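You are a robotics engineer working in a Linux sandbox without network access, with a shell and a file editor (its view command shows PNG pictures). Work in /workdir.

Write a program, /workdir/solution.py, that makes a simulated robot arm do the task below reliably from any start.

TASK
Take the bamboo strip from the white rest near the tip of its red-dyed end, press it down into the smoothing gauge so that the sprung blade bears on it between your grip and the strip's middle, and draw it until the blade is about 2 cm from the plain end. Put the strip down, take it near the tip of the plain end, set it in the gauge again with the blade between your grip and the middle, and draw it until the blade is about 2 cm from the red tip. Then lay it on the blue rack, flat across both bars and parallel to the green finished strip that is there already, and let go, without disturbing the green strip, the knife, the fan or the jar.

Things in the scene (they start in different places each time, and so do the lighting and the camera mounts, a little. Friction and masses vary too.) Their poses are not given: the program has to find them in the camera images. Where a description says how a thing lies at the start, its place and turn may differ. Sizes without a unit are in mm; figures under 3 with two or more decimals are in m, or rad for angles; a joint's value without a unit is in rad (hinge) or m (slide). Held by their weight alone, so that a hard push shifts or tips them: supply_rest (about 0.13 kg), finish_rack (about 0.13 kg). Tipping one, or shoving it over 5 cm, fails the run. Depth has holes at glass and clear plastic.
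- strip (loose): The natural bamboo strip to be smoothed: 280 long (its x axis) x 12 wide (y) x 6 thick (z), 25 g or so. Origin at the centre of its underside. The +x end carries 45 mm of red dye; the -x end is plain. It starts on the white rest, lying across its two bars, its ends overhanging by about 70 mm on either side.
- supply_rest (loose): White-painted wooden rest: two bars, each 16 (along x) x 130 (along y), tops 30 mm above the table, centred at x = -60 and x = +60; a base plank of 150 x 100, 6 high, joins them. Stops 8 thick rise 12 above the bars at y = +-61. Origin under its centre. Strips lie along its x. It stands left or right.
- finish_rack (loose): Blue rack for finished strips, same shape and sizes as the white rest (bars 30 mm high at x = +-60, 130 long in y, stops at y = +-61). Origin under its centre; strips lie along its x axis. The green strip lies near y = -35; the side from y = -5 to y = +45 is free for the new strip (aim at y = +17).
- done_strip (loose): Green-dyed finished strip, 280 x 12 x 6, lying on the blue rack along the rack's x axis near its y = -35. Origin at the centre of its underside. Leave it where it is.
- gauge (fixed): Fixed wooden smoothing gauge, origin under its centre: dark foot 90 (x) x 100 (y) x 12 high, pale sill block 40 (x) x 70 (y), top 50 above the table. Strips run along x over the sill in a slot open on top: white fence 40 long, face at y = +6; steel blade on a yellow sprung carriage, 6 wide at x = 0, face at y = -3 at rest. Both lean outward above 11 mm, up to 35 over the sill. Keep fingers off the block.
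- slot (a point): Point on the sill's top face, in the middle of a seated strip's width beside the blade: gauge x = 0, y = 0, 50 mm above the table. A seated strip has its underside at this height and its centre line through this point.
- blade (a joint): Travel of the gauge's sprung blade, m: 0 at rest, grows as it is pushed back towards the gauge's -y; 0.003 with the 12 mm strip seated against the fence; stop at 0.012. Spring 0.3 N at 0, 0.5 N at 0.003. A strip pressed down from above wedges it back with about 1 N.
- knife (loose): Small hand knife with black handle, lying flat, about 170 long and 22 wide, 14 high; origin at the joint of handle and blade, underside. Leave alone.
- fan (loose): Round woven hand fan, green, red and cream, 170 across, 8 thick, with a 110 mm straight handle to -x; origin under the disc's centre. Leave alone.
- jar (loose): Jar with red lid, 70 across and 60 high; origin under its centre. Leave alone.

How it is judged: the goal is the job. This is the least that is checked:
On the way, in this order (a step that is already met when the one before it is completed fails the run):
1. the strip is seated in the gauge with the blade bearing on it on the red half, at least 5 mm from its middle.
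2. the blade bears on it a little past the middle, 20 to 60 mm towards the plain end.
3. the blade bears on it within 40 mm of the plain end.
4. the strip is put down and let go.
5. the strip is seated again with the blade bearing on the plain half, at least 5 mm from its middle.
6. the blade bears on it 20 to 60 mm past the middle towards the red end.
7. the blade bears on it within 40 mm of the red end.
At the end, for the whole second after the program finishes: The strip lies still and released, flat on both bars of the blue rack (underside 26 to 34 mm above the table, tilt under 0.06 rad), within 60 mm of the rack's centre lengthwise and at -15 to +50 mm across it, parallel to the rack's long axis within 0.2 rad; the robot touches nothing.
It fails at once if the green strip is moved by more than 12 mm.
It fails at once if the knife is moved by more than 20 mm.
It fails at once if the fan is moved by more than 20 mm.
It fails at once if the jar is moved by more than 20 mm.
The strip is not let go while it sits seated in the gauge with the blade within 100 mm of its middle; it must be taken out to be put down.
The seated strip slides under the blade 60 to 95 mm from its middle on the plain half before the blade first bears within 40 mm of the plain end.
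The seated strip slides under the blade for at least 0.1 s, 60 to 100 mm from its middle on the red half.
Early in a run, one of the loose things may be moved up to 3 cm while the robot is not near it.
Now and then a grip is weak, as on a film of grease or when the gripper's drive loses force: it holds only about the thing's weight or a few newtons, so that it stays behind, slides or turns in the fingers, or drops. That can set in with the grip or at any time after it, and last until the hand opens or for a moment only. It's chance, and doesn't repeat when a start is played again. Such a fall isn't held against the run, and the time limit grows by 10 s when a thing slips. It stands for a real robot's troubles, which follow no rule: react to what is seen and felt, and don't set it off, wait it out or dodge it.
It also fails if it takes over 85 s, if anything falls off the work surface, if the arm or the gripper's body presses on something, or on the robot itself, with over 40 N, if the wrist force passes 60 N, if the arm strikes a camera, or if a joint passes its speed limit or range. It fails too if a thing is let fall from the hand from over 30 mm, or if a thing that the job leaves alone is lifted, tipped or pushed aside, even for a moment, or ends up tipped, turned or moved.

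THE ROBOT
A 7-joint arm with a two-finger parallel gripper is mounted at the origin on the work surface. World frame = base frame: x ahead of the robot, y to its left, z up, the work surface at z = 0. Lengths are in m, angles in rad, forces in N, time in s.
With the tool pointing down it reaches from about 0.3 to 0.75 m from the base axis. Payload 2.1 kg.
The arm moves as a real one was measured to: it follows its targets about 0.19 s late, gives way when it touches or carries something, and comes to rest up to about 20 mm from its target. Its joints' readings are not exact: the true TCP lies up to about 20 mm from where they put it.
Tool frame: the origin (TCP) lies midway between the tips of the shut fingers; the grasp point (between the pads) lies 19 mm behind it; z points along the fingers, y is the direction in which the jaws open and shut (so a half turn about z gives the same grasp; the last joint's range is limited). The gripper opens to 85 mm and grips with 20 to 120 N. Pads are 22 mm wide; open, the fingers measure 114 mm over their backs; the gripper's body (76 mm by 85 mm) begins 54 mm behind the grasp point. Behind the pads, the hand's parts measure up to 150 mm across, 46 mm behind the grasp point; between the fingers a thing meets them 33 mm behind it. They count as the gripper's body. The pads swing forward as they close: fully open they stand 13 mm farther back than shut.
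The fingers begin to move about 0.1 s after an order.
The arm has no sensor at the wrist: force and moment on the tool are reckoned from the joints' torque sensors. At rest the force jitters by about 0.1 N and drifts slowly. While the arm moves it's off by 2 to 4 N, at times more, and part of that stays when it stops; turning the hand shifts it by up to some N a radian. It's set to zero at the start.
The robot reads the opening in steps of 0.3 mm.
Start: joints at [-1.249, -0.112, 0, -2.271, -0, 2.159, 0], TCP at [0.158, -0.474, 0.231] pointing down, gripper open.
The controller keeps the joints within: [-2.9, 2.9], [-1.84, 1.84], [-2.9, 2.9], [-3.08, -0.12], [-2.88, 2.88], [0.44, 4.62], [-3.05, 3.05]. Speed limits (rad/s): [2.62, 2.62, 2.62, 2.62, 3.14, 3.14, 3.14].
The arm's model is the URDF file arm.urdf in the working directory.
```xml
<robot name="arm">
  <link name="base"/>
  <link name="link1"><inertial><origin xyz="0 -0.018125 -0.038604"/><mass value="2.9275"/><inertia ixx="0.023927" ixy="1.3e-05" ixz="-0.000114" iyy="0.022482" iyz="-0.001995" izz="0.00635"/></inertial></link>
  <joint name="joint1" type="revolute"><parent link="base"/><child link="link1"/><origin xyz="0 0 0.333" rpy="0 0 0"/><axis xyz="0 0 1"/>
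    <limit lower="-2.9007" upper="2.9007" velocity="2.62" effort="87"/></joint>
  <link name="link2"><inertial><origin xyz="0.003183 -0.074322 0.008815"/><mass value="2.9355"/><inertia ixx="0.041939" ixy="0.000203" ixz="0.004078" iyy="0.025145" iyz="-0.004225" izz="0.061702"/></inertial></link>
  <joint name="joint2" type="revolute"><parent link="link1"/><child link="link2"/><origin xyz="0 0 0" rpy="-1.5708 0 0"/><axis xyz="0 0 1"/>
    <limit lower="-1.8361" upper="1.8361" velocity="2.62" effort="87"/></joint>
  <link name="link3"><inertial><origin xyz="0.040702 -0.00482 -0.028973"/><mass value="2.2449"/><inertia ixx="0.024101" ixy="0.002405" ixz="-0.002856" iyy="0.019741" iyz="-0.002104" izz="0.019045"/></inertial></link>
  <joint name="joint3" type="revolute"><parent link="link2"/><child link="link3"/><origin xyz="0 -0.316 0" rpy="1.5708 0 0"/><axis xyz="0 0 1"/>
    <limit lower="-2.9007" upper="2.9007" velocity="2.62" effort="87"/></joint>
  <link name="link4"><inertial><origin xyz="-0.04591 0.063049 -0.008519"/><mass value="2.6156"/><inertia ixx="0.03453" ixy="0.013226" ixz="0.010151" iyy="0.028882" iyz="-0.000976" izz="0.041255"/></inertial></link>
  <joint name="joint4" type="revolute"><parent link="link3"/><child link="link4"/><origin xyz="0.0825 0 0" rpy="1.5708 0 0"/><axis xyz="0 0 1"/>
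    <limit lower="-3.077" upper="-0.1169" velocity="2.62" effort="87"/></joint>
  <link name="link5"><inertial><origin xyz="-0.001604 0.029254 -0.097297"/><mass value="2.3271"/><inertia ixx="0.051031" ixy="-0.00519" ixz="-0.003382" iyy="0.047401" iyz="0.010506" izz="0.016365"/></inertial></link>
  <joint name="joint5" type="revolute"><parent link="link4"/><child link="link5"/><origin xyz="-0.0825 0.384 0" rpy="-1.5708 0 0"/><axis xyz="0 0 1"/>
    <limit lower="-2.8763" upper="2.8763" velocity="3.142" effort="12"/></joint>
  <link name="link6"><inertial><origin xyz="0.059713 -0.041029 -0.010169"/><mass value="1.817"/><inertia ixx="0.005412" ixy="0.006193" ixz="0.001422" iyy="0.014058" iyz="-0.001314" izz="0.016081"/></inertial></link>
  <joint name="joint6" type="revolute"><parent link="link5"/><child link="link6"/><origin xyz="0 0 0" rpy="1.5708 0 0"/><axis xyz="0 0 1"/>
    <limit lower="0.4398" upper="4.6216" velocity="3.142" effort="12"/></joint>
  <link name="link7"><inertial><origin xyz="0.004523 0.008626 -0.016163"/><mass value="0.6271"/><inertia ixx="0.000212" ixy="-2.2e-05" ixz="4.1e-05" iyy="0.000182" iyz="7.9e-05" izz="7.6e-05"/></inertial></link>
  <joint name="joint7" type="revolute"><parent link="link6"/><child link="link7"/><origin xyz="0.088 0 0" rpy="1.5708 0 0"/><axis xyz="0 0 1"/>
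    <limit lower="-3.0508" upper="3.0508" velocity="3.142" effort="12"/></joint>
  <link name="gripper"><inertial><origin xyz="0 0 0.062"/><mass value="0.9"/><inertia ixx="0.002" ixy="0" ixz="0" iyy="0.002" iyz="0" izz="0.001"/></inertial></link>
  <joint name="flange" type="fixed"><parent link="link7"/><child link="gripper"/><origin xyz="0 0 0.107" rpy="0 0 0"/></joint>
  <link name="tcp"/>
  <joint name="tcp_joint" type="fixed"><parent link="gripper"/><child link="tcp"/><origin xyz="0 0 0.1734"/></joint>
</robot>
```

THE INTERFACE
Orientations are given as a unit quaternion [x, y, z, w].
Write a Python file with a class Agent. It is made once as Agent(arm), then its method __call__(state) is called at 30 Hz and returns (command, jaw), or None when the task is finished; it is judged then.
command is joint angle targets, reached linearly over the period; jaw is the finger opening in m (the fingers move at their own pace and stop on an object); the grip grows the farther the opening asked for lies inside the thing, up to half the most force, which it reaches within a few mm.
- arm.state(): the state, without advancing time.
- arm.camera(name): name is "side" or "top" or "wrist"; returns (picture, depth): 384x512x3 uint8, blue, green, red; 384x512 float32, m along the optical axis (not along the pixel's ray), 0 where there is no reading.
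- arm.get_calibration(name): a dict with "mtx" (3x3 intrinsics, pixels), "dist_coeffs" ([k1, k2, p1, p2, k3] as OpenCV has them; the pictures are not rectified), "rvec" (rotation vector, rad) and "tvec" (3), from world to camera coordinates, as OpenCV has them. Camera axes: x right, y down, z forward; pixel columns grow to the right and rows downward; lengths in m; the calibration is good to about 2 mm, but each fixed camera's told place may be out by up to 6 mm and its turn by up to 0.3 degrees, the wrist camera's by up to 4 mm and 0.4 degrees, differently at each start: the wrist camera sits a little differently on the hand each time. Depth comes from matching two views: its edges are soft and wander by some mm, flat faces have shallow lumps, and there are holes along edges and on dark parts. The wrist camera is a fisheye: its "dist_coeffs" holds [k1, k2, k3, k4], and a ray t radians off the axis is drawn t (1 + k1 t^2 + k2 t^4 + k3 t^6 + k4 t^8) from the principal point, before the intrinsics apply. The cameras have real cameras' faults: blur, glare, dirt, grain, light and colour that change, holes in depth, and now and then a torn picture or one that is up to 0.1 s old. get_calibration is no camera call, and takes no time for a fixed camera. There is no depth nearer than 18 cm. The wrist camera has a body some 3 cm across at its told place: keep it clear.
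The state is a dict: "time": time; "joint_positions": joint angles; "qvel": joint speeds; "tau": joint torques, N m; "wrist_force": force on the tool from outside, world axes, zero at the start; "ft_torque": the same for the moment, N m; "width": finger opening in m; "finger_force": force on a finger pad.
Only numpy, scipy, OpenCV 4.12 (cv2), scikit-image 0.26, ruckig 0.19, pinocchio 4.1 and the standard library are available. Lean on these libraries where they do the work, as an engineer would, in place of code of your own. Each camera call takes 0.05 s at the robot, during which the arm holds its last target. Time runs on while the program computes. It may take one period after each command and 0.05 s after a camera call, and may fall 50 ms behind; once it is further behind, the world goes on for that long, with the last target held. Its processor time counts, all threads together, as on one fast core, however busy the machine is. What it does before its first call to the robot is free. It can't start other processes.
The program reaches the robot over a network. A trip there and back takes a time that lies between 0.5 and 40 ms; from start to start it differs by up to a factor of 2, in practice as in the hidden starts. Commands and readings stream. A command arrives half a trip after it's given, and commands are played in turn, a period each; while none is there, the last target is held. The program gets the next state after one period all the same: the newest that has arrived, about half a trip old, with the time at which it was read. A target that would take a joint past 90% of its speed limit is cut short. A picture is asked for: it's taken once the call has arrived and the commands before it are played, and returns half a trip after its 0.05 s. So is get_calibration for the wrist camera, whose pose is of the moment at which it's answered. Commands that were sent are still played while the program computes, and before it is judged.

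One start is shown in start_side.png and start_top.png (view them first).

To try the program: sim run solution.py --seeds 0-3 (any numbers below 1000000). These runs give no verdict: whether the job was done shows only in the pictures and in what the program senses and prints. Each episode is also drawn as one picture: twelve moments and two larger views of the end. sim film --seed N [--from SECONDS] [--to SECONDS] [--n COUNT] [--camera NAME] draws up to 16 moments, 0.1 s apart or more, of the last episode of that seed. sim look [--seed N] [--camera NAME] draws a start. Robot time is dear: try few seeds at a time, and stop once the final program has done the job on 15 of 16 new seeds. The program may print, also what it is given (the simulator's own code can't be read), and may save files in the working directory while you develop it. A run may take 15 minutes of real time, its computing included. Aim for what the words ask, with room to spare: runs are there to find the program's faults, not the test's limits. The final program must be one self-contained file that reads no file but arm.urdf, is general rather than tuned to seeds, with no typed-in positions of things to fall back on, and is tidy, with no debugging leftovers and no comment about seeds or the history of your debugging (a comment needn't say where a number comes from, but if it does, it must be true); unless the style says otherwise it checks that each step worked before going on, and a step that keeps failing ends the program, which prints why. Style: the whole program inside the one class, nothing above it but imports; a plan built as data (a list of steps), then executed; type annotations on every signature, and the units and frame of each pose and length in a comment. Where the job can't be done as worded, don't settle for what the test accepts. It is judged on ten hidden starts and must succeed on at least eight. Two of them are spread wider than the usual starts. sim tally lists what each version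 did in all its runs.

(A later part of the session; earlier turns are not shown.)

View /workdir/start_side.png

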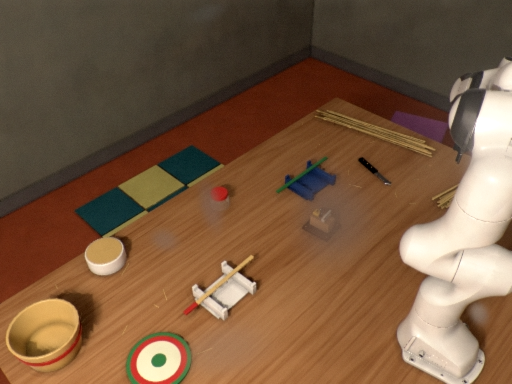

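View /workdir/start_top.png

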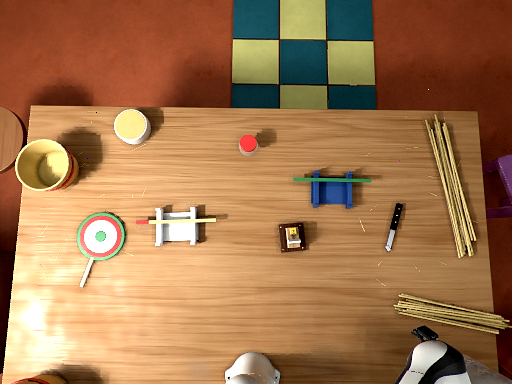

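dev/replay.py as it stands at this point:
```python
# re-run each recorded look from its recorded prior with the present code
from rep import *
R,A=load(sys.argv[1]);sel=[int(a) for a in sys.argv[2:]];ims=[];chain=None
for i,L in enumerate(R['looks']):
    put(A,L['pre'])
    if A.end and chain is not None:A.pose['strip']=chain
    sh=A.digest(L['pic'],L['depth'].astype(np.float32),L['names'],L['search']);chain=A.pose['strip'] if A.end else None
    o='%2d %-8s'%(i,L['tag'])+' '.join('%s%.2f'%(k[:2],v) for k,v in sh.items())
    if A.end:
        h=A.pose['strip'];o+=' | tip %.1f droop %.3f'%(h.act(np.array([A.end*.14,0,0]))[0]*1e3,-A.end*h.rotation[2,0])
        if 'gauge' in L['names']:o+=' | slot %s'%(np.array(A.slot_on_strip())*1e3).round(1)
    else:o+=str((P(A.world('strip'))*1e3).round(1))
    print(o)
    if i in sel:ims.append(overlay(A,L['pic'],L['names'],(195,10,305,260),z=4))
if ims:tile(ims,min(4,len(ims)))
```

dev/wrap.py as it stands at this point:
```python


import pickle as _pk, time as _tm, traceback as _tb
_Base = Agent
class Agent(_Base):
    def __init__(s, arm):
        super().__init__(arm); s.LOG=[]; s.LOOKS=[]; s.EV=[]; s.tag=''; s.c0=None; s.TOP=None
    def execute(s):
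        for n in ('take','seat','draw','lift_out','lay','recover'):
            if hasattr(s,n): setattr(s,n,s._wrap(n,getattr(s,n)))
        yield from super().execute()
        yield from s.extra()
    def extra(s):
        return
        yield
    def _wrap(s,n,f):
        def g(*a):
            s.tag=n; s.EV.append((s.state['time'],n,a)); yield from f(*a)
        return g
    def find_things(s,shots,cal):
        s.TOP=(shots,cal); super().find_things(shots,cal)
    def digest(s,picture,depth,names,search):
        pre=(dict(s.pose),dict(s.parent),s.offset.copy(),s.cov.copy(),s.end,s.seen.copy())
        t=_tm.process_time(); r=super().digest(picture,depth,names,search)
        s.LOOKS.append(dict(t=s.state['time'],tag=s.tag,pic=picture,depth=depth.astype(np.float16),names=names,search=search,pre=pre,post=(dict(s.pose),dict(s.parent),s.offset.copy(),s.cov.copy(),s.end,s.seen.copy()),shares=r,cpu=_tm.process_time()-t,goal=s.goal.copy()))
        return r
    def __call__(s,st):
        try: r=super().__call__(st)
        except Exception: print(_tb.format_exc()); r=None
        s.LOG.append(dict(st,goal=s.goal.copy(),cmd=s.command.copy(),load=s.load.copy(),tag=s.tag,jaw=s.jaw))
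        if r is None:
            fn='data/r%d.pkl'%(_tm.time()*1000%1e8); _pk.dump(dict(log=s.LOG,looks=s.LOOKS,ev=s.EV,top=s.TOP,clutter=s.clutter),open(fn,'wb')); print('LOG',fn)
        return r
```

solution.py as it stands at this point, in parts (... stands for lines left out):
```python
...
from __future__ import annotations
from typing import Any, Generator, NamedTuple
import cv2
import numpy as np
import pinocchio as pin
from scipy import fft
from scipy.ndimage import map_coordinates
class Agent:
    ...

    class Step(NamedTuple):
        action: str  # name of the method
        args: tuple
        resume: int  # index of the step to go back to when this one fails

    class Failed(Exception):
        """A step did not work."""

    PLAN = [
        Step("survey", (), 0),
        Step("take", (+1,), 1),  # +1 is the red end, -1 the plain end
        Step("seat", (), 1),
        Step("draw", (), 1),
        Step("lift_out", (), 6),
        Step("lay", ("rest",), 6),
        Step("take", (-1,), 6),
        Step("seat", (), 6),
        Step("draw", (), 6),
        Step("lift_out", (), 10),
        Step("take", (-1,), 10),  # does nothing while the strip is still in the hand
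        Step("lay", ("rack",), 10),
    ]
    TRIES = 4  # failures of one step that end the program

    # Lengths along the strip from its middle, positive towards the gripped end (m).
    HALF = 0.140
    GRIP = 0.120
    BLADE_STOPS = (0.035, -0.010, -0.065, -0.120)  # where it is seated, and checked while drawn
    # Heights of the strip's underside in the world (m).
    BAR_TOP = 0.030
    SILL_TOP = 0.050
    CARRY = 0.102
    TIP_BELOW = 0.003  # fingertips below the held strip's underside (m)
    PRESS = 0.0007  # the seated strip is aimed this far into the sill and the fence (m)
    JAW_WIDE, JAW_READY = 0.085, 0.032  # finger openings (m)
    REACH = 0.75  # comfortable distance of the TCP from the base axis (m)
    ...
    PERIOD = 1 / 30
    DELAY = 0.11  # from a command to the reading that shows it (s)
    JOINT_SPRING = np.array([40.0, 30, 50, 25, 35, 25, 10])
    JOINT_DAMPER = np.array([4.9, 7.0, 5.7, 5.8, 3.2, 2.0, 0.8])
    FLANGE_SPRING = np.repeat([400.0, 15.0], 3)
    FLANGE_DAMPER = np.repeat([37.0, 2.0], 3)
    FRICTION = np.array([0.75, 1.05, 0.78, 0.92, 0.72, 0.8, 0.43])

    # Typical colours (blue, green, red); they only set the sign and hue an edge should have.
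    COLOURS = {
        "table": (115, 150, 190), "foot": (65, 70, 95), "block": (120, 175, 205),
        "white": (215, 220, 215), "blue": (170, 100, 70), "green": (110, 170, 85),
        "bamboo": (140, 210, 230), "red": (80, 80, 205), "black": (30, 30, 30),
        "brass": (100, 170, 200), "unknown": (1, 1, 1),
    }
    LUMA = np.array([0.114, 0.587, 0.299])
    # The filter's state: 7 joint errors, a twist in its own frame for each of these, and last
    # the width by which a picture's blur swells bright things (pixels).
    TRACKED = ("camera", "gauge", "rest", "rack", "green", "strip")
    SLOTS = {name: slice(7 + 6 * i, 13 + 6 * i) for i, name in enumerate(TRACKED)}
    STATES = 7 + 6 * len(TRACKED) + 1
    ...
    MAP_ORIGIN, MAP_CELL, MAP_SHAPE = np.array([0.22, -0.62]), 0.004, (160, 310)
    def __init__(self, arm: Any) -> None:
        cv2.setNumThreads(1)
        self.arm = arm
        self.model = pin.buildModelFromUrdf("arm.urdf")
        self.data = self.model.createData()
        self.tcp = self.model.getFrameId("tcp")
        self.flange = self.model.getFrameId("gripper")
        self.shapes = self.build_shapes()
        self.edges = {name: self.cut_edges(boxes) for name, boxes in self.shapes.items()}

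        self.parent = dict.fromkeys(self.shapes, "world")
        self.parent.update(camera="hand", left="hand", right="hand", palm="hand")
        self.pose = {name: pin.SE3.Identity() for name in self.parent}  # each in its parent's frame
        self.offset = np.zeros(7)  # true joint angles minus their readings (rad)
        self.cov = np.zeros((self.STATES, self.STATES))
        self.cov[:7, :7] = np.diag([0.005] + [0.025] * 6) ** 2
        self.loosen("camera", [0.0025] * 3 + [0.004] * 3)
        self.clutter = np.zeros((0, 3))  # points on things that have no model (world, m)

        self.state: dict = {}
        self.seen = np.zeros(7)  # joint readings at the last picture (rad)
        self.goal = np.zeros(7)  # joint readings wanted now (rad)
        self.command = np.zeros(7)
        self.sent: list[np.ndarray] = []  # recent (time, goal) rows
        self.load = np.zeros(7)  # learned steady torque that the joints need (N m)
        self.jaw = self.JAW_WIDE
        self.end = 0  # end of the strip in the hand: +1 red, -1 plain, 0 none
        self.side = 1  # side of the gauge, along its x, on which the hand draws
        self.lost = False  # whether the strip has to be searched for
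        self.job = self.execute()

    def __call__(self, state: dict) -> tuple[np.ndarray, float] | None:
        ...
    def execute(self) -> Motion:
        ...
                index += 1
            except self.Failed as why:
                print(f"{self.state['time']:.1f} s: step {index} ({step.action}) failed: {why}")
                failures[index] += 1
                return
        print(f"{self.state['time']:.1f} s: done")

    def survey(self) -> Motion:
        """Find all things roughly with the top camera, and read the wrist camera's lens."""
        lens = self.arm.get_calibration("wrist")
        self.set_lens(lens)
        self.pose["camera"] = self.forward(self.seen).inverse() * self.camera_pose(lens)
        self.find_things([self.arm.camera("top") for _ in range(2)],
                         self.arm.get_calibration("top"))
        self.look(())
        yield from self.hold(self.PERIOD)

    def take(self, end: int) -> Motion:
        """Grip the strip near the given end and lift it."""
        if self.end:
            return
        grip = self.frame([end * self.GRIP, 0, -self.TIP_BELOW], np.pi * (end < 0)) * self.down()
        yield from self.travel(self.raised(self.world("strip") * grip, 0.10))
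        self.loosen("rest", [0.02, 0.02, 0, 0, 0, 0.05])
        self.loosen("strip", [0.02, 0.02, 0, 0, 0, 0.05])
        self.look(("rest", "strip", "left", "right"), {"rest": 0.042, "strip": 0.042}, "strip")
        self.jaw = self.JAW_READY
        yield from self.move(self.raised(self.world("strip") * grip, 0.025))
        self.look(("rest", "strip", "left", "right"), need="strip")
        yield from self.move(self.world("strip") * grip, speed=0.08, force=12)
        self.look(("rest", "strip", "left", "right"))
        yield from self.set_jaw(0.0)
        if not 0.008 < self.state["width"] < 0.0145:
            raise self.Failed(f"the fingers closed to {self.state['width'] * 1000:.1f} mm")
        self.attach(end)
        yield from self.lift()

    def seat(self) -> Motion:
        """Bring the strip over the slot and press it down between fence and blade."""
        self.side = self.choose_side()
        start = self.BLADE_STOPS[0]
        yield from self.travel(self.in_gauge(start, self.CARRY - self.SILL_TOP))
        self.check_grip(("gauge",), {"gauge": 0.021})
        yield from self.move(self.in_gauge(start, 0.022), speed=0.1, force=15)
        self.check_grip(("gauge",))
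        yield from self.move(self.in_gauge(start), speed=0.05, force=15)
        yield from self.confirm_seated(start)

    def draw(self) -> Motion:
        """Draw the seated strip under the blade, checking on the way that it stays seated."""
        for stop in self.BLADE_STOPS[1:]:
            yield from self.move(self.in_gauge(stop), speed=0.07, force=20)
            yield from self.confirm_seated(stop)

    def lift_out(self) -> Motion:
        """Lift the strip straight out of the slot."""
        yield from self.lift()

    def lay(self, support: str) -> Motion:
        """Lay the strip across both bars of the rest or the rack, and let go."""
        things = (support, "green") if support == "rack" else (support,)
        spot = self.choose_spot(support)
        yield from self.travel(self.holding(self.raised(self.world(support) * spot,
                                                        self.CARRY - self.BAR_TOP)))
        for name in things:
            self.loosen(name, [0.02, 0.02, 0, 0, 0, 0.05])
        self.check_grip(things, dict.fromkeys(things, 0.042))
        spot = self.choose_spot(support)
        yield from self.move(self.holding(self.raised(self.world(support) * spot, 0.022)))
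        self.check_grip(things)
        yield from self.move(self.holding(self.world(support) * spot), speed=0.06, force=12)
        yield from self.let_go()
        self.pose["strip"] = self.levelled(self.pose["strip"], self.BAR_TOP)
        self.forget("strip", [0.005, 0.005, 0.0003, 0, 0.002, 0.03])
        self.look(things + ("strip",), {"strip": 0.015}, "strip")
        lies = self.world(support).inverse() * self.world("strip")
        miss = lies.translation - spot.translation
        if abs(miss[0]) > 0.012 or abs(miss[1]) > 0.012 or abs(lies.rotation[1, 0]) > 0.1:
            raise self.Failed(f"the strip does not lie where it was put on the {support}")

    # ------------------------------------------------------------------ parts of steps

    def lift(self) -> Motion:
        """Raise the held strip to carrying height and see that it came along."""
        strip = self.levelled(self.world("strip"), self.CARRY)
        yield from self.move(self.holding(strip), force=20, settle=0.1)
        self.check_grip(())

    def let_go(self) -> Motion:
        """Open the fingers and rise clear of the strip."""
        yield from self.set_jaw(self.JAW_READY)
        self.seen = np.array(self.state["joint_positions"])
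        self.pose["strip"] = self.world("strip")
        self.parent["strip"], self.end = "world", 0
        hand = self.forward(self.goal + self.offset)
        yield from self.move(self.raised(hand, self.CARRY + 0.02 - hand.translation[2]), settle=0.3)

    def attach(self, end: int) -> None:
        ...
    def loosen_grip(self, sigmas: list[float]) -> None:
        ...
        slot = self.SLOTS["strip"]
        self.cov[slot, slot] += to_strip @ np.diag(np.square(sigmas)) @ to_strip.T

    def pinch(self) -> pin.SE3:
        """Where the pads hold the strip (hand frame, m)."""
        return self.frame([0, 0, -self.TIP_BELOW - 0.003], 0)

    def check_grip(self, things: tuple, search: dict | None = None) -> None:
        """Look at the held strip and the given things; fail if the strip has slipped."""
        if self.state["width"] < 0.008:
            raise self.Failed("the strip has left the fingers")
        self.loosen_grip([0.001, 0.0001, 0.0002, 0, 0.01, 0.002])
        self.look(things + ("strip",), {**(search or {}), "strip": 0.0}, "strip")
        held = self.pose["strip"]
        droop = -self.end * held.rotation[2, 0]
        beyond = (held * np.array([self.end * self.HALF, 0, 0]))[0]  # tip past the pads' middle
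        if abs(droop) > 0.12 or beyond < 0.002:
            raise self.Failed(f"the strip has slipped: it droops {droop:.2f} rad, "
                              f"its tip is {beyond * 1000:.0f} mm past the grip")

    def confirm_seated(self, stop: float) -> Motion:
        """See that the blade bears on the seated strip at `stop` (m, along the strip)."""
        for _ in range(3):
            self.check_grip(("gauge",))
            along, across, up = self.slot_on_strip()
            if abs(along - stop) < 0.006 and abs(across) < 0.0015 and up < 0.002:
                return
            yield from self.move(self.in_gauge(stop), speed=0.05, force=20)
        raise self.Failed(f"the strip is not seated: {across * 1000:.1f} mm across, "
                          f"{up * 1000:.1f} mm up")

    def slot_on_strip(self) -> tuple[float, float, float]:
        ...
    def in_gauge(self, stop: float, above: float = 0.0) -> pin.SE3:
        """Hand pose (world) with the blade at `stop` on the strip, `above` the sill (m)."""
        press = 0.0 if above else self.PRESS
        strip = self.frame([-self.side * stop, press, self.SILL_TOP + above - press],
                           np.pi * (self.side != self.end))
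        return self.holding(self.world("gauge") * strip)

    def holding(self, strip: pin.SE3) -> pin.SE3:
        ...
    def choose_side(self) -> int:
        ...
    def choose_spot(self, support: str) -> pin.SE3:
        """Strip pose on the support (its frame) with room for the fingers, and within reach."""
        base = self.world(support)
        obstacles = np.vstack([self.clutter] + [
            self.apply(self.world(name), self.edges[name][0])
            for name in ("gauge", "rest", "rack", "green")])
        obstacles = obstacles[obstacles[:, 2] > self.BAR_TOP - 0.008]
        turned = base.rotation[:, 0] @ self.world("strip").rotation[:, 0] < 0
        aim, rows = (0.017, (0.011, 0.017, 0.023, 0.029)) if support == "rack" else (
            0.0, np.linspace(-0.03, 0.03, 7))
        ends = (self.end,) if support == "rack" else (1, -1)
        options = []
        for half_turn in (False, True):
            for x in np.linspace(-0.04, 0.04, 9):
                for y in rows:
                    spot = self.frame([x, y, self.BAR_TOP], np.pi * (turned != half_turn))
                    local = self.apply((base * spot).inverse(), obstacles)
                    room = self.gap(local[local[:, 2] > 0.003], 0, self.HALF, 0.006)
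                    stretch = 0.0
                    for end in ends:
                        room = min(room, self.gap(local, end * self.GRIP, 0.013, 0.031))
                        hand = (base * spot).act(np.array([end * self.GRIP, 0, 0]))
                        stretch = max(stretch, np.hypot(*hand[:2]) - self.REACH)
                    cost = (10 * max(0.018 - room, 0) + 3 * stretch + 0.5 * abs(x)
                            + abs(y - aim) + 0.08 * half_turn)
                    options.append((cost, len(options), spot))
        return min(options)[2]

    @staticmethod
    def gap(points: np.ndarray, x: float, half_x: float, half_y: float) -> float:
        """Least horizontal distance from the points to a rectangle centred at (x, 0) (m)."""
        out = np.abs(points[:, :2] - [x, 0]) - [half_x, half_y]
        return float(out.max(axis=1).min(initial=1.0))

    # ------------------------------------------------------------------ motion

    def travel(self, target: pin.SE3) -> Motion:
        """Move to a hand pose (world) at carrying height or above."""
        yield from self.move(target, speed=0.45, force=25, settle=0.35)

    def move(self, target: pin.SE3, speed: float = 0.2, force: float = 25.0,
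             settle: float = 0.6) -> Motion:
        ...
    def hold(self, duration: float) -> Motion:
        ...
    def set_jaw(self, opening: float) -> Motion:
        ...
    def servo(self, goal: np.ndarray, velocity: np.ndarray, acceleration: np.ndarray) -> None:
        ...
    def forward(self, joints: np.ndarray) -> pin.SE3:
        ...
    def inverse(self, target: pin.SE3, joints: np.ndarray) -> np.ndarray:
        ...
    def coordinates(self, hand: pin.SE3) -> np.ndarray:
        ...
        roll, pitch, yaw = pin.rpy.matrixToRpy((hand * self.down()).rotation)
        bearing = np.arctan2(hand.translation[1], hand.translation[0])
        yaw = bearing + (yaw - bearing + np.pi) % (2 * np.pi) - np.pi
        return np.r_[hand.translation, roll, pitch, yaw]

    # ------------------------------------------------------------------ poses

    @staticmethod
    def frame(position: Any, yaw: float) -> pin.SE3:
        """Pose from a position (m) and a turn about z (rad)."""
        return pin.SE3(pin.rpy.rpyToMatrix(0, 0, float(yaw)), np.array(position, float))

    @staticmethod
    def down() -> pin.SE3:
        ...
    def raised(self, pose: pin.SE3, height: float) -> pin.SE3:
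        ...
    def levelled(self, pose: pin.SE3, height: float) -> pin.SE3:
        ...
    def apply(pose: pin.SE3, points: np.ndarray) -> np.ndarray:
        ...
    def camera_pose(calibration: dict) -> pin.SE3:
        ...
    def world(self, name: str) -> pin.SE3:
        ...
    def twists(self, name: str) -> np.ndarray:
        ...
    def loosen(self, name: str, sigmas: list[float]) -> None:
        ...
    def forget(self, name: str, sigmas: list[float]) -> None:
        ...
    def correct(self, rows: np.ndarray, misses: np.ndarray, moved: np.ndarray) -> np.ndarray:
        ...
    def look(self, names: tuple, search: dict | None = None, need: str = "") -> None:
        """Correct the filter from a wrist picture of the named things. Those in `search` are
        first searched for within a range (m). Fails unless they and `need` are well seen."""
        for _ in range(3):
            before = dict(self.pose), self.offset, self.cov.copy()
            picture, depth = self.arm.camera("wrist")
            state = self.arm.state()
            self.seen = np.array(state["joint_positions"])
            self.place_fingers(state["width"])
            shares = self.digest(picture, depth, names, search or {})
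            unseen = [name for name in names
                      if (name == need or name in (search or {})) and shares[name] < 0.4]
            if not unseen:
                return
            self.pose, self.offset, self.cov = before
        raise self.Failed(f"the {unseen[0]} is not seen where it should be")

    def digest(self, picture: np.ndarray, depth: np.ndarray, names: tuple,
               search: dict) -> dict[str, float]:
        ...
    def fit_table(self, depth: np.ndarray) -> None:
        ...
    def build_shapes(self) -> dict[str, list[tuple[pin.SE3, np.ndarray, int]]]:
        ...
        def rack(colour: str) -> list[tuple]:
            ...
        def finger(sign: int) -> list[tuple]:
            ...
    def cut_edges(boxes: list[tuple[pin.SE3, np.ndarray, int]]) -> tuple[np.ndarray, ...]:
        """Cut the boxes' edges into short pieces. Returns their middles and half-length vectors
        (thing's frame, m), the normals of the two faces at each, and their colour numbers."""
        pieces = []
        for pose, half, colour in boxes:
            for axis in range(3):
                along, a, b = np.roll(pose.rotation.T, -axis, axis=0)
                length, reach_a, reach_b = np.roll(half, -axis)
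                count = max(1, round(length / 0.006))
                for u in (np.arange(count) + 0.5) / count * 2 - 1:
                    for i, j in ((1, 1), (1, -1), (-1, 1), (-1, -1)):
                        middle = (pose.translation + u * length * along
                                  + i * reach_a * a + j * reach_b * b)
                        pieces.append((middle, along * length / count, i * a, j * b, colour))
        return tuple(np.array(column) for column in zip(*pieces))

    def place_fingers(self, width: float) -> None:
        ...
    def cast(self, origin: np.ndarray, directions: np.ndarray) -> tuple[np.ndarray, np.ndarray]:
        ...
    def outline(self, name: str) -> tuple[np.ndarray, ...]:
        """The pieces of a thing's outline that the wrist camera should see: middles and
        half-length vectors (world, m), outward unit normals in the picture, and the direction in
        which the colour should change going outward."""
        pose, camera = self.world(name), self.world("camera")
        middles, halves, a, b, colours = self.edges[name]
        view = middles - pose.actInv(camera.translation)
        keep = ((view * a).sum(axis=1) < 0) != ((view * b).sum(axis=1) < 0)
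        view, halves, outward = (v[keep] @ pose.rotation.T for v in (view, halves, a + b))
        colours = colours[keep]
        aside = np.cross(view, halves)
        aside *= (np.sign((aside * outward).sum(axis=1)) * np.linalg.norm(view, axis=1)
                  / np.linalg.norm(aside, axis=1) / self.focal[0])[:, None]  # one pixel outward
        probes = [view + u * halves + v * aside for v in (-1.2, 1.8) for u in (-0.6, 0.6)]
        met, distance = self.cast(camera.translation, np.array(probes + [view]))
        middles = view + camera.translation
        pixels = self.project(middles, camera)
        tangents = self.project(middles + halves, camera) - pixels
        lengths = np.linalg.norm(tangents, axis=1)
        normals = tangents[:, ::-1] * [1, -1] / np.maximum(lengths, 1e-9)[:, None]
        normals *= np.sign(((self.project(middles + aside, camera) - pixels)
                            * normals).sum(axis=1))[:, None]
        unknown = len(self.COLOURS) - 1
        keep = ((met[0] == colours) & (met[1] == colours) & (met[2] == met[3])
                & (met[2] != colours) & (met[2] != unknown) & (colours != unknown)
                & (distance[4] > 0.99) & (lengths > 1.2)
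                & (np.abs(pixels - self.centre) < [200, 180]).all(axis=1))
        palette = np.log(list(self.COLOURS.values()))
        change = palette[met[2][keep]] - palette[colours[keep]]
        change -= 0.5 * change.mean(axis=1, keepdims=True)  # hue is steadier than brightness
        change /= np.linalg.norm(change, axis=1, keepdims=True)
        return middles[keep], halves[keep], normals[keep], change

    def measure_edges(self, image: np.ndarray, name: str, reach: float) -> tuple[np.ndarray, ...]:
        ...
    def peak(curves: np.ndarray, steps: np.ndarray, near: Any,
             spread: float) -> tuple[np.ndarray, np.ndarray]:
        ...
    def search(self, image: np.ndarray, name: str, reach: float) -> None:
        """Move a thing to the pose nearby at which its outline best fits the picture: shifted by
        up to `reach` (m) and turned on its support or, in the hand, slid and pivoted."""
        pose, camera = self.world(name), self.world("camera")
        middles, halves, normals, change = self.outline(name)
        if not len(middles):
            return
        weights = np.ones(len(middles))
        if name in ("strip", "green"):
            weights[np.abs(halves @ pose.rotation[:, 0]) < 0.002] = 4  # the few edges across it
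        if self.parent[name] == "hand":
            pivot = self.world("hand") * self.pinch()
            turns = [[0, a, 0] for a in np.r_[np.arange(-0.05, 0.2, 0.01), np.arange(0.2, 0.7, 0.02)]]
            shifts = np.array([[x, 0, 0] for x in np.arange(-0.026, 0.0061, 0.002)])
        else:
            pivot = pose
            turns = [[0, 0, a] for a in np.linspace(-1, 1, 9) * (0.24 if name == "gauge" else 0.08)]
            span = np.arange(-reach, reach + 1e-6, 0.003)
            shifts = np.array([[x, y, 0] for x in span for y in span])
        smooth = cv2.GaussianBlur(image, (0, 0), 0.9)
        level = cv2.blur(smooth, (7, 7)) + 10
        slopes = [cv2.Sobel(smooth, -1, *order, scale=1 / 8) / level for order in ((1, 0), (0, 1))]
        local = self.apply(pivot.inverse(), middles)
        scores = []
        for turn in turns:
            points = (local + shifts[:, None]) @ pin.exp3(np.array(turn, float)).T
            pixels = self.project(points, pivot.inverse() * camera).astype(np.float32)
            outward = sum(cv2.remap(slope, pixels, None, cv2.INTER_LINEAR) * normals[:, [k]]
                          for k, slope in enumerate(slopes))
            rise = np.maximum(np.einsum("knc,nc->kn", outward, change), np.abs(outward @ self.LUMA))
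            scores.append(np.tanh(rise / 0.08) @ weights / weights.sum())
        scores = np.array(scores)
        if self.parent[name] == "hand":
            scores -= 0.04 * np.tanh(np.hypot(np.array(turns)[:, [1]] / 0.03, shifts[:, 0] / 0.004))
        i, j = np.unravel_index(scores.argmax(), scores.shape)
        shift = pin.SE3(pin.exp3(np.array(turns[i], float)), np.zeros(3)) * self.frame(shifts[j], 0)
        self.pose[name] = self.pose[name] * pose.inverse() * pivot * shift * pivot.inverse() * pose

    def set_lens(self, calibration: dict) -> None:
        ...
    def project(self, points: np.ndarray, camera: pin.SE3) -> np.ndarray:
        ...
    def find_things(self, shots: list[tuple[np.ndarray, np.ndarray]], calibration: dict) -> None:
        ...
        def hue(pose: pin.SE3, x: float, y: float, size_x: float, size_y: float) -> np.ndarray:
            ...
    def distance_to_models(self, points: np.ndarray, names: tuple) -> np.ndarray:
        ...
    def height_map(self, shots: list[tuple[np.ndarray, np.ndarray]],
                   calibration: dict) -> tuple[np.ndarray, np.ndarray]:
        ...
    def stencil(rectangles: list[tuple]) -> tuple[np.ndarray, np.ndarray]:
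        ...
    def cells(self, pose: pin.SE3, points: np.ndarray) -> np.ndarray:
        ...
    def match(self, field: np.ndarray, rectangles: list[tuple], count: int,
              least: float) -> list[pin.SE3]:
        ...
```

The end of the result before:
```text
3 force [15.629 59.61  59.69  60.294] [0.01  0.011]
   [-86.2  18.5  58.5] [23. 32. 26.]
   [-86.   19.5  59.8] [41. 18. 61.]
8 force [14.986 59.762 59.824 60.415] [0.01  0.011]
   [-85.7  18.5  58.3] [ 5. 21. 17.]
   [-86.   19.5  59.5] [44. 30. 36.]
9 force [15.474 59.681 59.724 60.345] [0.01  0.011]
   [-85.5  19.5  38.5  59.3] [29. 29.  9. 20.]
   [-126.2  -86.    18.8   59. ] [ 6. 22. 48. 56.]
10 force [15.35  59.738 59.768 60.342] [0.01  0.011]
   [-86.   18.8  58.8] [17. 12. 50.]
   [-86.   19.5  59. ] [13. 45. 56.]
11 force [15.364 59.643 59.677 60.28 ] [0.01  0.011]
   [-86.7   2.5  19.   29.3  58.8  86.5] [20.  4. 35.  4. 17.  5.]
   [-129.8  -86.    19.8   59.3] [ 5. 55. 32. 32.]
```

```bash
cd /workdir; python3 - <<'E'
exec(open('dev/ed.py').read())
rep('''        """A step did not work."""
''','''        """A step did not work."""

    class Slipped(Failed):
        """The strip has turned in the fingers, or left them."""
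''')
rep('''        Step("take", (+1,), 1),  # +1 is the red end, -1 the plain end''','''        Step("take", (+1,), 1),  # +1 is the red end, -1 the plain end''')
rep('''        Step("lift_out", (), 6),''','''        Step("lift", (), 6),''')
rep('''        Step("lift_out", (), 10),
        Step("take", (-1,), 10),  # does nothing while the strip is still in the hand''','''        Step("lift", (), 10),
        Step("take", (0,), 10),  # either end; does nothing while the strip is still in the hand''')
rep('''    # Heights of the strip's''','''    NODES = (-0.086, 0.019, 0.059)  # dark lines across the strip, as seen in pictures (its x, m)
    # Heights of the strip's''')
rep('''    JAW_WIDE,''','''    BEND = 0.02  # it is pressed no harder once it has turned this far in the soft pads (rad)
    JAW_WIDE,''')
rep('"brass": (100, 170, 200),','"brass": (100, 170, 200), "node": (110, 165, 180),')
rep('''        self.edges = {name: self.cut_edges(boxes) for name, boxes in self.shapes.items()}
''','''        self.edges = {name: self.cut_edges(boxes, self.NODES if name == "strip" else ())
                      for name, boxes in self.shapes.items()}
''')
rep('''        self.lost = False''','''        self.free_droop = 0.0  # the strip's droop in the hand before it was pressed down (rad)
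        self.lost = False''')
between('        index = 0\n        while','    def survey(','''        index, trouble = 0, None
        while index < len(self.PLAN):
            step = self.PLAN[index]
            try:
                if trouble:
                    yield from self.recover(trouble)
                yield from getattr(self, step.action)(*step.args)
                index, trouble = index + 1, None
            except self.Failed as why:
                print(f"{self.state['time']:.1f} s: step {index} ({step.action}) failed: {why}")
                failures[index] += 1
                if failures[index] >= self.TRIES:
                    print("Giving up: this step keeps failing.")
                    return
                index, trouble = step.resume, why if index else None
        print(f"{self.state['time']:.1f} s: the strip is smoothed and lies on the rack")

''')
between('    def take(','    def seat(','''    def take(self, end: int) -> Motion:
        """End up holding the strip at carrying height by the given end (0: by either)."""
        if self.end and end in (0, self.end):
            return
        if self.end:
            yield from self.lay("rest")
        if self.lost:
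            yield from self.find_strip()
        end = end or max((1, -1), key=self.access)
        if self.access(end) < 0 < self.access(-end):
            yield from self.pick(-end)
            yield from self.lay("rest")
        yield from self.pick(end)

''')
rep('''        self.check_grip(("gauge",))
        yield from self.move(self.in_gauge(start), speed''','''        self.check_grip(("gauge",))
        self.free_droop = self.droop()
        yield from self.move(self.in_gauge(start), speed''')
between('    def lift_out(','    def lay(','''    def lift(self) -> Motion:
        """Raise the held strip to carrying height and see that it came along."""
        strip = self.levelled(self.world("strip"), self.CARRY)
        yield from self.move(self.holding(strip), force=20, settle=0.1)
        self.check_grip(())

''')
rep('''        self.look(things + ("strip",), {"strip": 0.015}, "strip")
''','''        self.look(things + ("strip",), {"strip": 0.018})
''')
rep('''        if abs(miss[0]) > 0.012 or abs(miss[1]) > 0.012 or abs(lies.rotation[1, 0]) > 0.1:''','''        if abs(miss[0]) > 0.014 or abs(miss[1]) > 0.012 or abs(lies.rotation[1, 0]) > 0.1:''')
between('    # ------------------------------------------------------------------ parts of steps','    def let_go(','''    # ------------------------------------------------------------------ after a failed step

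    def recover(self, trouble: Exception) -> Motion:
        """Get back to carrying height, with the strip either well held or lying free."""
        self.seen = np.array(self.state["joint_positions"])
        if self.end and not isinstance(trouble, self.Slipped):
            yield from self.lift()
            return
        if self.end and self.state["width"] > 0.003:
            yield from self.set_down()
        yield from self.let_go()
        self.lost = True

    def set_down(self) -> Motion:
        """Lower a slipping strip until it lies on what is below. It is only ever moved along its
        length, which sweeps nothing aside: out of the gauge, and to where the fingers fit."""
        hand = self.world("hand")
        strip = self.levelled(hand * self.grasp(self.end).inverse(), 0)
        strip.translation[:2] = hand.translation[:2] - self.end * self.GRIP * strip.rotation[:2, 0]
        options = []
        for pull in np.arange(0, 0.33, 0.01):
            lying = self.resting(strip * self.frame([self.end * pull, 0, 0], 0))
            gauge, green = (self.gap(self.apply(lying.inverse(), self.points_on((name,))),
                                     self.HALF, 0.006) for name in ("gauge", "green"))
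            cost = (pull + (gauge < 0.004) + 0.2 * (green < 0.004) + abs(lying.rotation[2, 0])
                    + 2 * (self.access(self.end, lying) < 0.003))
            options.append((cost, pull, lying))
        _, pull, lying = min(options)
        hand_there = self.gripping(lying, self.end)
        if pull:
            above = max(hand.translation[2] - hand_there.translation[2], 0)
            upright = self.levelled(hand_there, hand_there.translation[2] + above) * self.down()
            yield from self.move(upright, speed=0.25, settle=0.0)
        yield from self.move(hand_there, speed=0.15, force=15, settle=0.2)

    def find_strip(self) -> Motion:
        """Look down from high above where the strip was last, and find it as a thin, long ridge."""
        last = self.world("strip").translation
        hand = self.levelled(self.world("hand"), 0.22)
        hand.translation[:2] = last[:2] + 0.05 * hand.rotation[:2, 0]
        hand.translation[:2] *= min(1, 0.68 / np.hypot(*hand.translation[:2]))
        yield from self.move(hand * self.down(), speed=0.45, settle=0.2)
        picture, depth = self.photograph()
        self.fit_table(depth)
        points = self.apply(self.world("camera"), self.rays * depth[..., None])
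        valid = (depth * self.rays[..., 2] > 0) & (points[..., 2] > -0.01)
        height = np.where(valid, points[..., 2], 0).astype(np.float32)
        ridge = cv2.morphologyEx(height, cv2.MORPH_TOPHAT, np.ones((11, 11))) > 0.003
        colours = picture.astype(float) + 5
        keep = (ridge & (height > 0.003) & (height < 0.12) & (colours[..., 1] < 1.1 * colours[..., 2])
                & (np.linalg.norm(points[..., :2] - last[:2], axis=2) < 0.33))
        points, colours = points[keep], colours[keep]
        if len(points):
            apart = self.distance_to_models(points, ("gauge", "rest", "rack", "green")) > 0.003
            points, colours = points[apart], colours[apart]
        strip = self.fit_ridge(points)

        local = self.apply(strip.inverse(), points)
        redness = np.log(colours[:, 2] / colours[:, 1])
        ends = [(np.abs(local[:, :2] - [x, 0]) < [0.03, 0.008]).all(axis=1) for x in (0.115, -0.115)]
        plus, minus = (redness[end].mean() if end.any() else redness.mean() for end in ends)
        if minus > plus:
            strip = strip * self.frame([0, 0, 0], np.pi)
        lying = self.resting(strip)
        tips = np.array([[self.HALF, 0, 0], [-self.HALF, 0, 0]])
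        known = np.abs(self.apply(lying, tips) - self.apply(strip, tips))[:, 2].max() < 0.005
        self.pose["strip"] = lying if known else strip
        self.forget("strip", [0.01, 0.005, 0.0004, 0, 0.003, 0.03] if known
                    else [0.01, 0.005, 0.003, 0, 0.02, 0.03])
        self.lost = False

    def fit_ridge(self, points: np.ndarray) -> pin.SE3:
        """Strip pose (world, up to a half turn) whose top the points (world) cover best."""
        generator = np.random.default_rng(len(points))
        best, cover = np.zeros(len(points), bool), 0
        for a, b in generator.choice(points, (600, 2)) if len(points) > 50 else ():
            span = np.linalg.norm(b - a)
            if not 0.08 < span < 2 * self.HALF or abs(b[2] - a[2]) > 0.6 * span:
                continue
            along = (points - a) @ (b - a) / span
            off = points - a - np.outer(along, (b - a) / span)
            near = (np.hypot(*off.T[:2]) < 0.007) & (np.abs(off[:, 2]) < 0.003)
            counts = np.histogram(along[near], 60, (-0.3, 0.3))[0]
            windows = np.convolve(np.minimum(counts / 4, 1), np.ones(28), "same")
            if windows.max() > cover:
                cover = windows.max()
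                best = near & (np.abs(along - (windows.argmax() * 0.01 - 0.3)) < self.HALF + 0.01)
        if cover < 18:
            raise self.Failed("the strip is nowhere to be seen")
        centre = points[best].mean(axis=0)
        axis = np.linalg.svd(points[best] - centre, full_matrices=False)[2][0]
        centre += axis * np.mean(np.percentile((points[best] - centre) @ axis, [1, 99]))
        turn = pin.rpy.rpyToMatrix(0, -np.arcsin(axis[2]), np.arctan2(axis[1], axis[0]))
        return pin.SE3(turn, centre) * self.frame([0, 0, -0.006], 0)

    def resting(self, strip: pin.SE3) -> pin.SE3:
        """Pose (world) in which the strip would lie at this place on the table and the bars."""
        flat = self.levelled(strip, 0)
        below = self.apply(flat.inverse(), self.points_on(("rest", "rack", "green")))
        below = below[(np.abs(below[:, :2]) < [self.HALF, 0.007]).all(axis=1)]
        below = np.vstack([below, [self.HALF, 0, 0], [-self.HALF, 0, 0]])
        slopes = np.linspace(-0.3, 0.3, 121)
        heights = (below[:, 2] - np.outer(slopes, below[:, 0])).max(axis=1)
        k = heights.argmin()
        return flat * pin.SE3(pin.rpy.rpyToMatrix(0, -np.arctan(slopes[k]), 0),
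                              np.array([0, 0, heights[k]]))

    # ------------------------------------------------------------------ parts of steps

    def pick(self, end: int) -> Motion:
        """Grip the free strip near the given end and lift it."""
        yield from self.travel(self.raised(self.gripping(self.world("strip"), end), 0.10))
        on_rest = np.linalg.norm(self.world("rest").actInv(self.world("strip").translation)) < 0.1
        things = ("rest", "strip") if on_rest else ("strip",)
        for name in things:
            self.loosen(name, [0.02, 0.02, 0, 0, 0, 0.05])
        in_view = things + ("left", "right")
        self.look(in_view, dict.fromkeys(things, 0.042))
        self.jaw = self.JAW_READY
        yield from self.move(self.raised(self.gripping(self.world("strip"), end), 0.025))
        self.look(in_view, need="strip")
        yield from self.move(self.gripping(self.world("strip"), end), speed=0.08, force=12)
        self.look(in_view)
        yield from self.set_jaw(0.0)
        if not 0.008 < self.state["width"] < 0.0145:
            raise self.Failed(f"the fingers closed to {self.state['width'] * 1000:.1f} mm")
        self.attach(end)
        yield from self.lift()

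    def grasp(self, end: int) -> pin.SE3:
        """Hand pose (strip frame) for the given end; the camera then looks along the strip."""
        return self.frame([end * self.GRIP, 0, -self.TIP_BELOW], np.pi * (end < 0)) * self.down()

    def gripping(self, strip: pin.SE3, end: int) -> pin.SE3:
        """Hand pose (world) to grip a strip at this pose (world), with the tips off the table."""
        hand = strip * self.grasp(end)
        lowest = hand.translation[2] - 0.011 * abs(hand.rotation[2, 0])
        return self.raised(hand, max(0.001 - lowest, 0))

''')
rep('''        self.parent["strip"], self.end = "world", 0
        hand = self.forward(self.goal + self.offset)
        yield from self.move(self.raised(hand, self.CARRY + 0.02 - hand.translation[2]), settle=0.3)''','''        self.parent["strip"], self.end = "world", 0
        hand = self.forward(self.goal + self.offset)
        rise = max(self.CARRY + 0.02 - hand.translation[2], 0.02)
        yield from self.move(self.raised(hand, rise), speed=0.3, settle=0.2)''')
between('    def check_grip(','    def confirm_seated(','''    def droop(self) -> float:
        """How far the held strip's free end is turned down from square to the fingers (rad)."""
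        return float(-np.arcsin(self.end * self.pose["strip"].rotation[2, 0]))

    def check_grip(self, things: tuple, search: dict | None = None) -> None:
        """Look at the held strip and the given things; fail if the strip has slipped."""
        if self.state["width"] < 0.006:
            raise self.Slipped("the strip has left the fingers")
        self.loosen_grip([0.0007, 0.0001, 0.0001, 0, 0.015, 0.003])
        self.look(things + ("strip",), {**(search or {}), "strip": 0.0})
        beyond = self.pose["strip"].act(np.array([self.end * self.HALF, 0, 0]))[0]
        if abs(self.droop()) > 0.12 or beyond < -0.003:
            raise self.Slipped(f"the strip has slipped: it droops {self.droop():.2f} rad and its "
                               f"tip is {beyond * 1000:.0f} mm past the middle of the pads")

''')
rep('''        press = 0.0 if above else self.PRESS
        strip = self.frame([-self.side * stop, press, self.SILL_TOP + above - press],
                           np.pi * (self.side != self.end))
''','''        across, up = (0.0, above) if above else (self.PRESS, -self.PRESS)
        if not above and self.free_droop - self.droop() > self.BEND:
            up = np.clip(self.slot_on_strip()[2], up, 0.001)
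        strip = self.frame([-self.side * stop, across, self.SILL_TOP + up],
                           np.pi * (self.side != self.end))
''')
between('        obstacles = np.vstack([self.clutter] + [','        turned = ','''        obstacles = self.obstacles()
''')
rep("(0.011, 0.017, 0.023, 0.029)","(0.011, 0.017, 0.023, 0.029, 0.035)")
between('                    local = self.apply((base * spot)','                    options.append((cost, len','''                    strip = base * spot
                    local = self.apply(strip.inverse(), obstacles)
                    room = min(self.gap(local[local[:, 2] > 0.003], self.HALF, 0.006),
                               *(self.finger_room(local, end) for end in ends))
                    stretch = max(0, *(self.radius(strip, end) - self.REACH for end in ends))
                    cost = (10 * max(0.018 - room, 0) + 3 * stretch + 0.5 * abs(x)
                            + abs(y - aim) + 0.08 * half_turn)
''')
between('    @staticmethod\n    def gap(','    # ------------------------------------------------------------------ motion','''    def access(self, end: int, strip: pin.SE3 | None = None) -> float:
        """Spare room and reach (m) for gripping an end of the strip at a pose (world)."""
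        strip = self.world("strip") if strip is None else strip
        radius = self.radius(strip, end)
        return min(self.finger_room(self.apply(strip.inverse(), self.obstacles()), end),
                   self.REACH + 0.04 - radius, radius - 0.27)

    def radius(self, strip: pin.SE3, end: int) -> float:
        """Distance (m) from the base axis to the grip on a strip at this pose (world)."""
        return float(np.hypot(*strip.act(np.array([end * self.GRIP, 0, 0]))[:2]))

    def finger_room(self, points: np.ndarray, end: int) -> float:
        """Least gap (m) from points (strip frame) to the hand when it is open around this end."""
        points = points[points[:, 2] > -0.008] - [end * self.GRIP, 0, 0]
        levels = (0.025, 0.035, 0.06, 0.07)  # above the strip, where the hand gets wider (m)
        return self.gap(points, np.interp(points[:, 2], levels, (0.013, 0.02, 0.02, 0.04)),
                        np.interp(points[:, 2], levels, (0.031, 0.04, 0.068, 0.075)))

    @staticmethod
    def gap(points: np.ndarray, half_x: Any, half_y: Any) -> float:
        """Least horizontal distance from points to a rectangle about their frame's origin (m)."""
        return float(np.maximum(np.abs(points[:, 0]) - half_x,
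                                np.abs(points[:, 1]) - half_y).min(initial=1.0))

    def obstacles(self) -> np.ndarray:
        """Points (world, m) on everything but the strip."""
        return np.vstack([self.clutter, self.points_on(("gauge", "rest", "rack", "green"))])

    def points_on(self, names: tuple) -> np.ndarray:
        """Points (world, m) along the edges of the named things."""
        return np.vstack([self.apply(self.world(name), self.edges[name][0]) for name in names])

''')
rep("speed=0.45, force=25, settle=0.35","speed=0.45, force=14, settle=0.35")
between('''            picture, depth = self.arm.camera("wrist")''','            shares = self.digest','''            picture, depth = self.photograph()
''')
rep('''        raise self.Failed(f"the {unseen[0]} is not seen where it should be")
''','''        kind = self.Slipped if self.end and "strip" in unseen else self.Failed
        raise kind(f"the {unseen[-1]} is not seen where it should be")

    def photograph(self) -> tuple[np.ndarray, np.ndarray]:
        """Take a wrist picture and its depth, and note how the joints and fingers stood."""
        shot = self.arm.camera("wrist")
        state = self.arm.state()
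        self.seen = np.array(state["joint_positions"])
        self.place_fingers(state["width"])
        return shot
''')
between('    @staticmethod\n    def cut_edges','        for pose, half, colour in boxes:','''    def cut_edges(self, boxes: list[tuple[pin.SE3, np.ndarray, int]],
                  nodes: tuple) -> tuple[np.ndarray, ...]:
        """Cut the boxes' edges into short pieces, and add both flanks of each node line. Returns
        the pieces' middles and half-length vectors (thing's frame, m), the normals of the two
        faces at each, and their colour numbers."""
        pieces = [((x, 0, 0.006), (0, 0.006, 0), (0, 0, 1), (flank, 0, -1),
                   list(self.COLOURS).index("node")) for x in nodes for flank in (-0.01, 0.01)]
''')
rep('''        middles = view + camera.translation
''','''        bamboo, node, unknown = map(list(self.COLOURS).index, ("bamboo", "node", "unknown"))
        middles = view + camera.translation + 0.9 * aside * (colours == node)[:, None]
        inside = np.where(colours == node, bamboo, colours)
''')
rep('''        unknown = len(self.COLOURS) - 1
        keep = ((met[0] == colours) & (met[1] == colours) &''','''        keep = ((met[0] == inside) & (met[1] == inside) &''')
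rep("for u in (-0.6, 0.6)]","for u in (-0.5, 0.5)]")
rep("= 4  # the few edges","= 3  # the few edges")
save()
E
sed -i "s/'lift_out',/'lift','find_strip','set_down',/" dev/wrap.py
python3 - <<'E'
s=open('/workdir/dev/wrap.py').read()
s=s.replace("    def find_things(","""    def photograph(s):
        r=super().photograph()
        if s.tag=='find_strip': s.EV.append((s.state['time'],'FIND',(r,(dict(s.pose),dict(s.parent),s.offset.copy(),s.cov.copy(),s.end,s.seen.copy())))); s.tag='take'
        return r
    def find_things(""").replace("s.EV.append((s.state['time'],n,a))","s.EV.append((s.state['time'],n,()))")
open('/workdir/dev/wrap.py','w').write(s)
E
export OMP_NUM_THREADS=1; for s in 3 8 9 10 11; do python3 dev/replay.py $s | grep tip | cut -c1-100 > /tmp/r$s & done; wait; cat /tmp/r{3,8,9,10,11}
```

```text
 4 take    st0.94 | tip 19.9 droop 0.004
 5 seat    ga0.86 st0.91 | tip 19.8 droop 0.003 | slot [41.2  4.  53.7]
 6 seat    ga0.88 st0.93 | tip 19.8 droop 0.003 | slot [34.8  0.4 21.2]
 7 seat    ga0.91 st1.00 | tip 19.7 droop -0.006 | slot [34.5 -0.2  0.6]
 8 draw    ga0.90 st0.98 | tip 19.7 droop -0.012 | slot [-9.1 -0.   0.9]
 9 draw    ga0.95 st0.97 | tip 19.8 droop -0.020 | slot [-65.3   0.1   0.8]
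10 draw    ga0.92 st0.95 | tip 19.8 droop -0.028 | slot [-120.5   -0.1    1. ]
11 lift_outst0.89 | tip 19.5 droop -0.001
12 lay     re0.98 st0.96 | tip 19.8 droop 0.003
13 lay     re0.98 st0.94 | tip 19.9 droop 0.001
18 take    st0.94 | tip 20.8 droop -0.002
19 seat    ga0.88 st0.96 | tip 20.7 droop 0.007 | slot [44.1  0.4 51.4]
20 seat    ga0.83 st0.98 | tip 20.7 droop 0.006 | slot [34.8  0.2 21.7]
21 seat    ga0.87 st0.98 | tip 20.8 droop -0.007 | slot [34.8 -0.1  0.8]
22 draw    ga0.86 st0.85 | tip 20.8 droop -0.010 | slot [-10.4  -0.1   1. ]
23 draw    ga0.93 st0.89 | tip 21.1 droop -0.015 | slot [-67.1   0.1   1.3]
24 draw    ga0.98 st1.00 | tip 20.9 droop -0.021 | slot [-121.1    0.2    1.6]
25 lift_outst0.89 | tip 20.8 droop 0.005
26 lay     ra0.79 gr0.86 st0.98 | tip 21.0 droop 0.002
27 lay     ra0.76 gr0.90 st0.98 | tip 21.2 droop -0.002
 4 take    st0.94 | tip 20.2 droop 0.007
 5 seat    ga0.87 st0.98 | tip 20.2 droop 0.008 | slot [40.6  4.4 52.9]
 6 seat    ga0.94 st0.98 | tip 20.2 droop 0.008 | slot [35.1  0.  21.2]
 7 seat    ga0.92 st0.98 | tip 20.2 droop -0.012 | slot [34.7 -0.   0.6]
 8 draw    ga0.89 st1.00 | tip 20.1 droop -0.013 | slot [-9.6 -0.   0.1]
 9 draw    ga0.96 st0.98 | tip 20.2 droop -0.019 | slot [-65.   -0.1   0.3]
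10 draw    ga0.94 st0.98 | tip 20.2 droop -0.028 | slot [-120.    -0.1    0.8]
11 lift_outst0.96 | tip 20.5 droop 0.003
12 lay     re0.98 st0.94 | tip 20.3 droop 0.004
13 lay     re0.85 st0.94 | tip 20.3 droop 0.003
18 take    st0.98 | tip 19.3 droop 0.003
19 seat    ga0.88 st0.92 | tip 18.9 droop 0.007 | slot [38.2  0.3 51.9]
20 seat    ga0.86 st0.98 | tip 18.6 droop 0.008 | slot [34.4  0.5 21. ]
21 seat    ga0.92 st1.00 | tip 19.2 droop -0.015 | slot [33.5 -0.2  1.2]
22 seat    ga0.89 st0.93 | tip 19.1 droop -0.024 | slot [37.9 -0.4  0.4]
23 draw    ga0.77 st0.96 | tip 18.9 droop -0.039 | slot [-7.7  0.1  0.6]
24 draw    ga0.80 st1.00 | tip 19.1 droop -0.055 | slot [-64.2   0.1   0.8]
25 draw    ga0.94 st1.00 | tip 19.3 droop -0.067 | slot [-119.7   -0.     1. ]
26 lift_outst0.91 | tip 19.3 droop -0.003
27 lay     ra0.80 gr0.91 st0.98 | tip 19.3 droop -0.001
28 lay     ra0.60 gr0.88 st0.94 | tip 19.6 droop -0.005
 4 take    st0.91 | tip 19.7 droop 0.006
 5 seat    ga0.95 st0.95 | tip 19.9 droop 0.007 | slot [35.2 -8.1 51.5]
 6 seat    ga0.91 st0.91 | tip 19.8 droop 0.007 | slot [34.9  0.6 21.2]
 7 seat    ga0.94 st0.86 | tip 19.9 droop 0.013 | slot [34.8 -0.3 -0.8]
 8 draw    ga0.90 st0.91 | tip 19.8 droop 0.004 | slot [-10.9  -0.1   0.5]
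 9 draw    ga0.96 st0.96 | tip 19.8 droop 0.000 | slot [-66.   -0.1   0.3]
10 draw    ga0.93 st1.00 | tip 19.8 droop 0.001 | slot [-121.2   -0.    -0.1]
11 lift_outst0.95 | tip 19.8 droop 0.003
12 lay     re0.96 st0.96 | tip 19.9 droop 0.000
13 lay     re0.84 st0.93 | tip 20.0 droop -0.001
18 take    st0.90 | tip 19.2 droop 0.009
19 seat    ga0.97 st0.91 | tip 19.2 droop 0.009 | slot [31.   0.2 51.2]
20 seat    ga0.98 st0.98 | tip 19.3 droop 0.008 | slot [34.7  0.3 21.3]
21 seat    ga0.98 st1.00 | tip 19.4 droop -0.015 | slot [34.9 -0.2  1.3]
22 draw    ga0.91 st0.93 | tip 19.4 droop -0.019 | slot [-10.3   0.    0.7]
23 draw    ga0.91 st0.98 | tip 19.6 droop -0.029 | slot [-66.    0.1   1. ]
24 draw    ga0.92 st0.98 | tip 19.4 droop -0.033 | slot [-120.5    0.1    0.2]
 4 take    st1.00 | tip 19.2 droop 0.006
 5 seat    ga0.89 st0.96 | tip 19.2 droop 0.005 | slot [37.4  3.3 52.8]
 6 seat    ga0.88 st0.98 | tip 19.3 droop 0.004 | slot [34.3  0.6 20.8]
 7 seat    ga0.95 st0.98 | tip 19.3 droop -0.013 | slot [33.9 -0.2  0.7]
 8 draw    ga0.84 st0.98 | tip 19.3 droop -0.018 | slot [-9.5  0.1  0.8]
 9 draw    ga0.96 st0.90 | tip 19.2 droop -0.023 | slot [-64.9   0.    0.6]
10 draw    ga0.85 st0.95 | tip 19.1 droop -0.029 | slot [-120.2    0.1    0.6]
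11 lift_outst0.87 | tip 19.2 droop 0.002
12 lay     re0.90 st0.98 | tip 19.3 droop 0.002
13 lay     re0.86 st0.98 | tip 19.2 droop 0.001
18 take    st0.92 | tip 20.4 droop 0.003
19 seat    ga0.86 st0.94 | tip 19.9 droop 0.007 | slot [36.7 -0.2 52.9]
20 seat    ga0.85 st0.86 | tip 19.9 droop 0.006 | slot [34.8  0.6 21.1]
21 seat    ga0.86 st0.96 | tip 19.9 droop -0.017 | slot [35.   0.2  1.4]
22 draw    ga0.80 st0.94 | tip 20.0 droop -0.019 | slot [-11.6   0.1   0.9]
23 draw    ga0.84 st0.93 | tip 19.9 droop -0.007 | slot [-68.6   0.    0.8]
24 draw    ga0.94 st0.98 | tip 19.8 droop -0.006 | slot [-122.5   -0.     0.3]
25 lift_outst0.89 | tip 20.6 droop 0.001
26 lay     ra0.67 gr0.91 st0.98 | tip 20.0 droop 0.003
27 lay     ra0.59 gr0.93 st0.96 | tip 20.1 droop 0.003
 4 take    st1.00 | tip 19.5 droop 0.007
 5 seat    ga0.87 st0.92 | tip 19.2 droop 0.008 | slot [42.2  6.2 53.8]
 6 seat    ga0.85 st0.93 | tip 19.2 droop 0.007 | slot [35.9 -0.  21.4]
 7 seat    ga0.92 st0.95 | tip 19.3 droop -0.014 | slot [35.3  0.   0.8]
 8 draw    ga0.91 st0.98 | tip 19.3 droop -0.018 | slot [-10.3  -0.    0.6]
 9 draw    ga0.93 st0.95 | tip 19.2 droop -0.028 | slot [-65.3   0.1   1. ]
10 draw    ga0.96 st0.80 | tip 19.1 droop -0.035 | slot [-120.5    0.1    0.9]
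11 lift_outst0.86 | tip 19.1 droop 0.005
12 lay     re0.90 st0.92 | tip 19.2 droop 0.004
13 lay     re0.86 st0.93 | tip 19.3 droop 0.003
18 take    st1.00 | tip 18.7 droop 0.008
19 seat    ga0.88 st0.89 | tip 19.1 droop 0.007 | slot [32.7 -0.5 52.8]
20 seat    ga0.86 st0.87 | tip 19.2 droop 0.003 | slot [34.  -0.4 22.5]
21 seat    ga0.86 st0.95 | tip 19.4 droop -0.020 | slot [33.6 -0.   1.4]
22 draw    ga0.77 st0.98 | tip 19.4 droop -0.020 | slot [-11.1   0.1   1. ]
23 draw    ga0.91 st0.95 | tip 19.3 droop -0.028 | slot [-65.8   0.1   1.3]
24 draw    ga0.96 st1.00 | tip 19.2 droop -0.029 | slot [-120.5   -0.     0.8]
25 lift_outst0.95 | tip 19.7 droop -0.001
26 lay     ra0.65 gr0.82 st0.98 | tip 19.3 droop 0.004
27 lay     ra0.74 gr0.74 st0.98 | tip 19.2 droop 0.004
```

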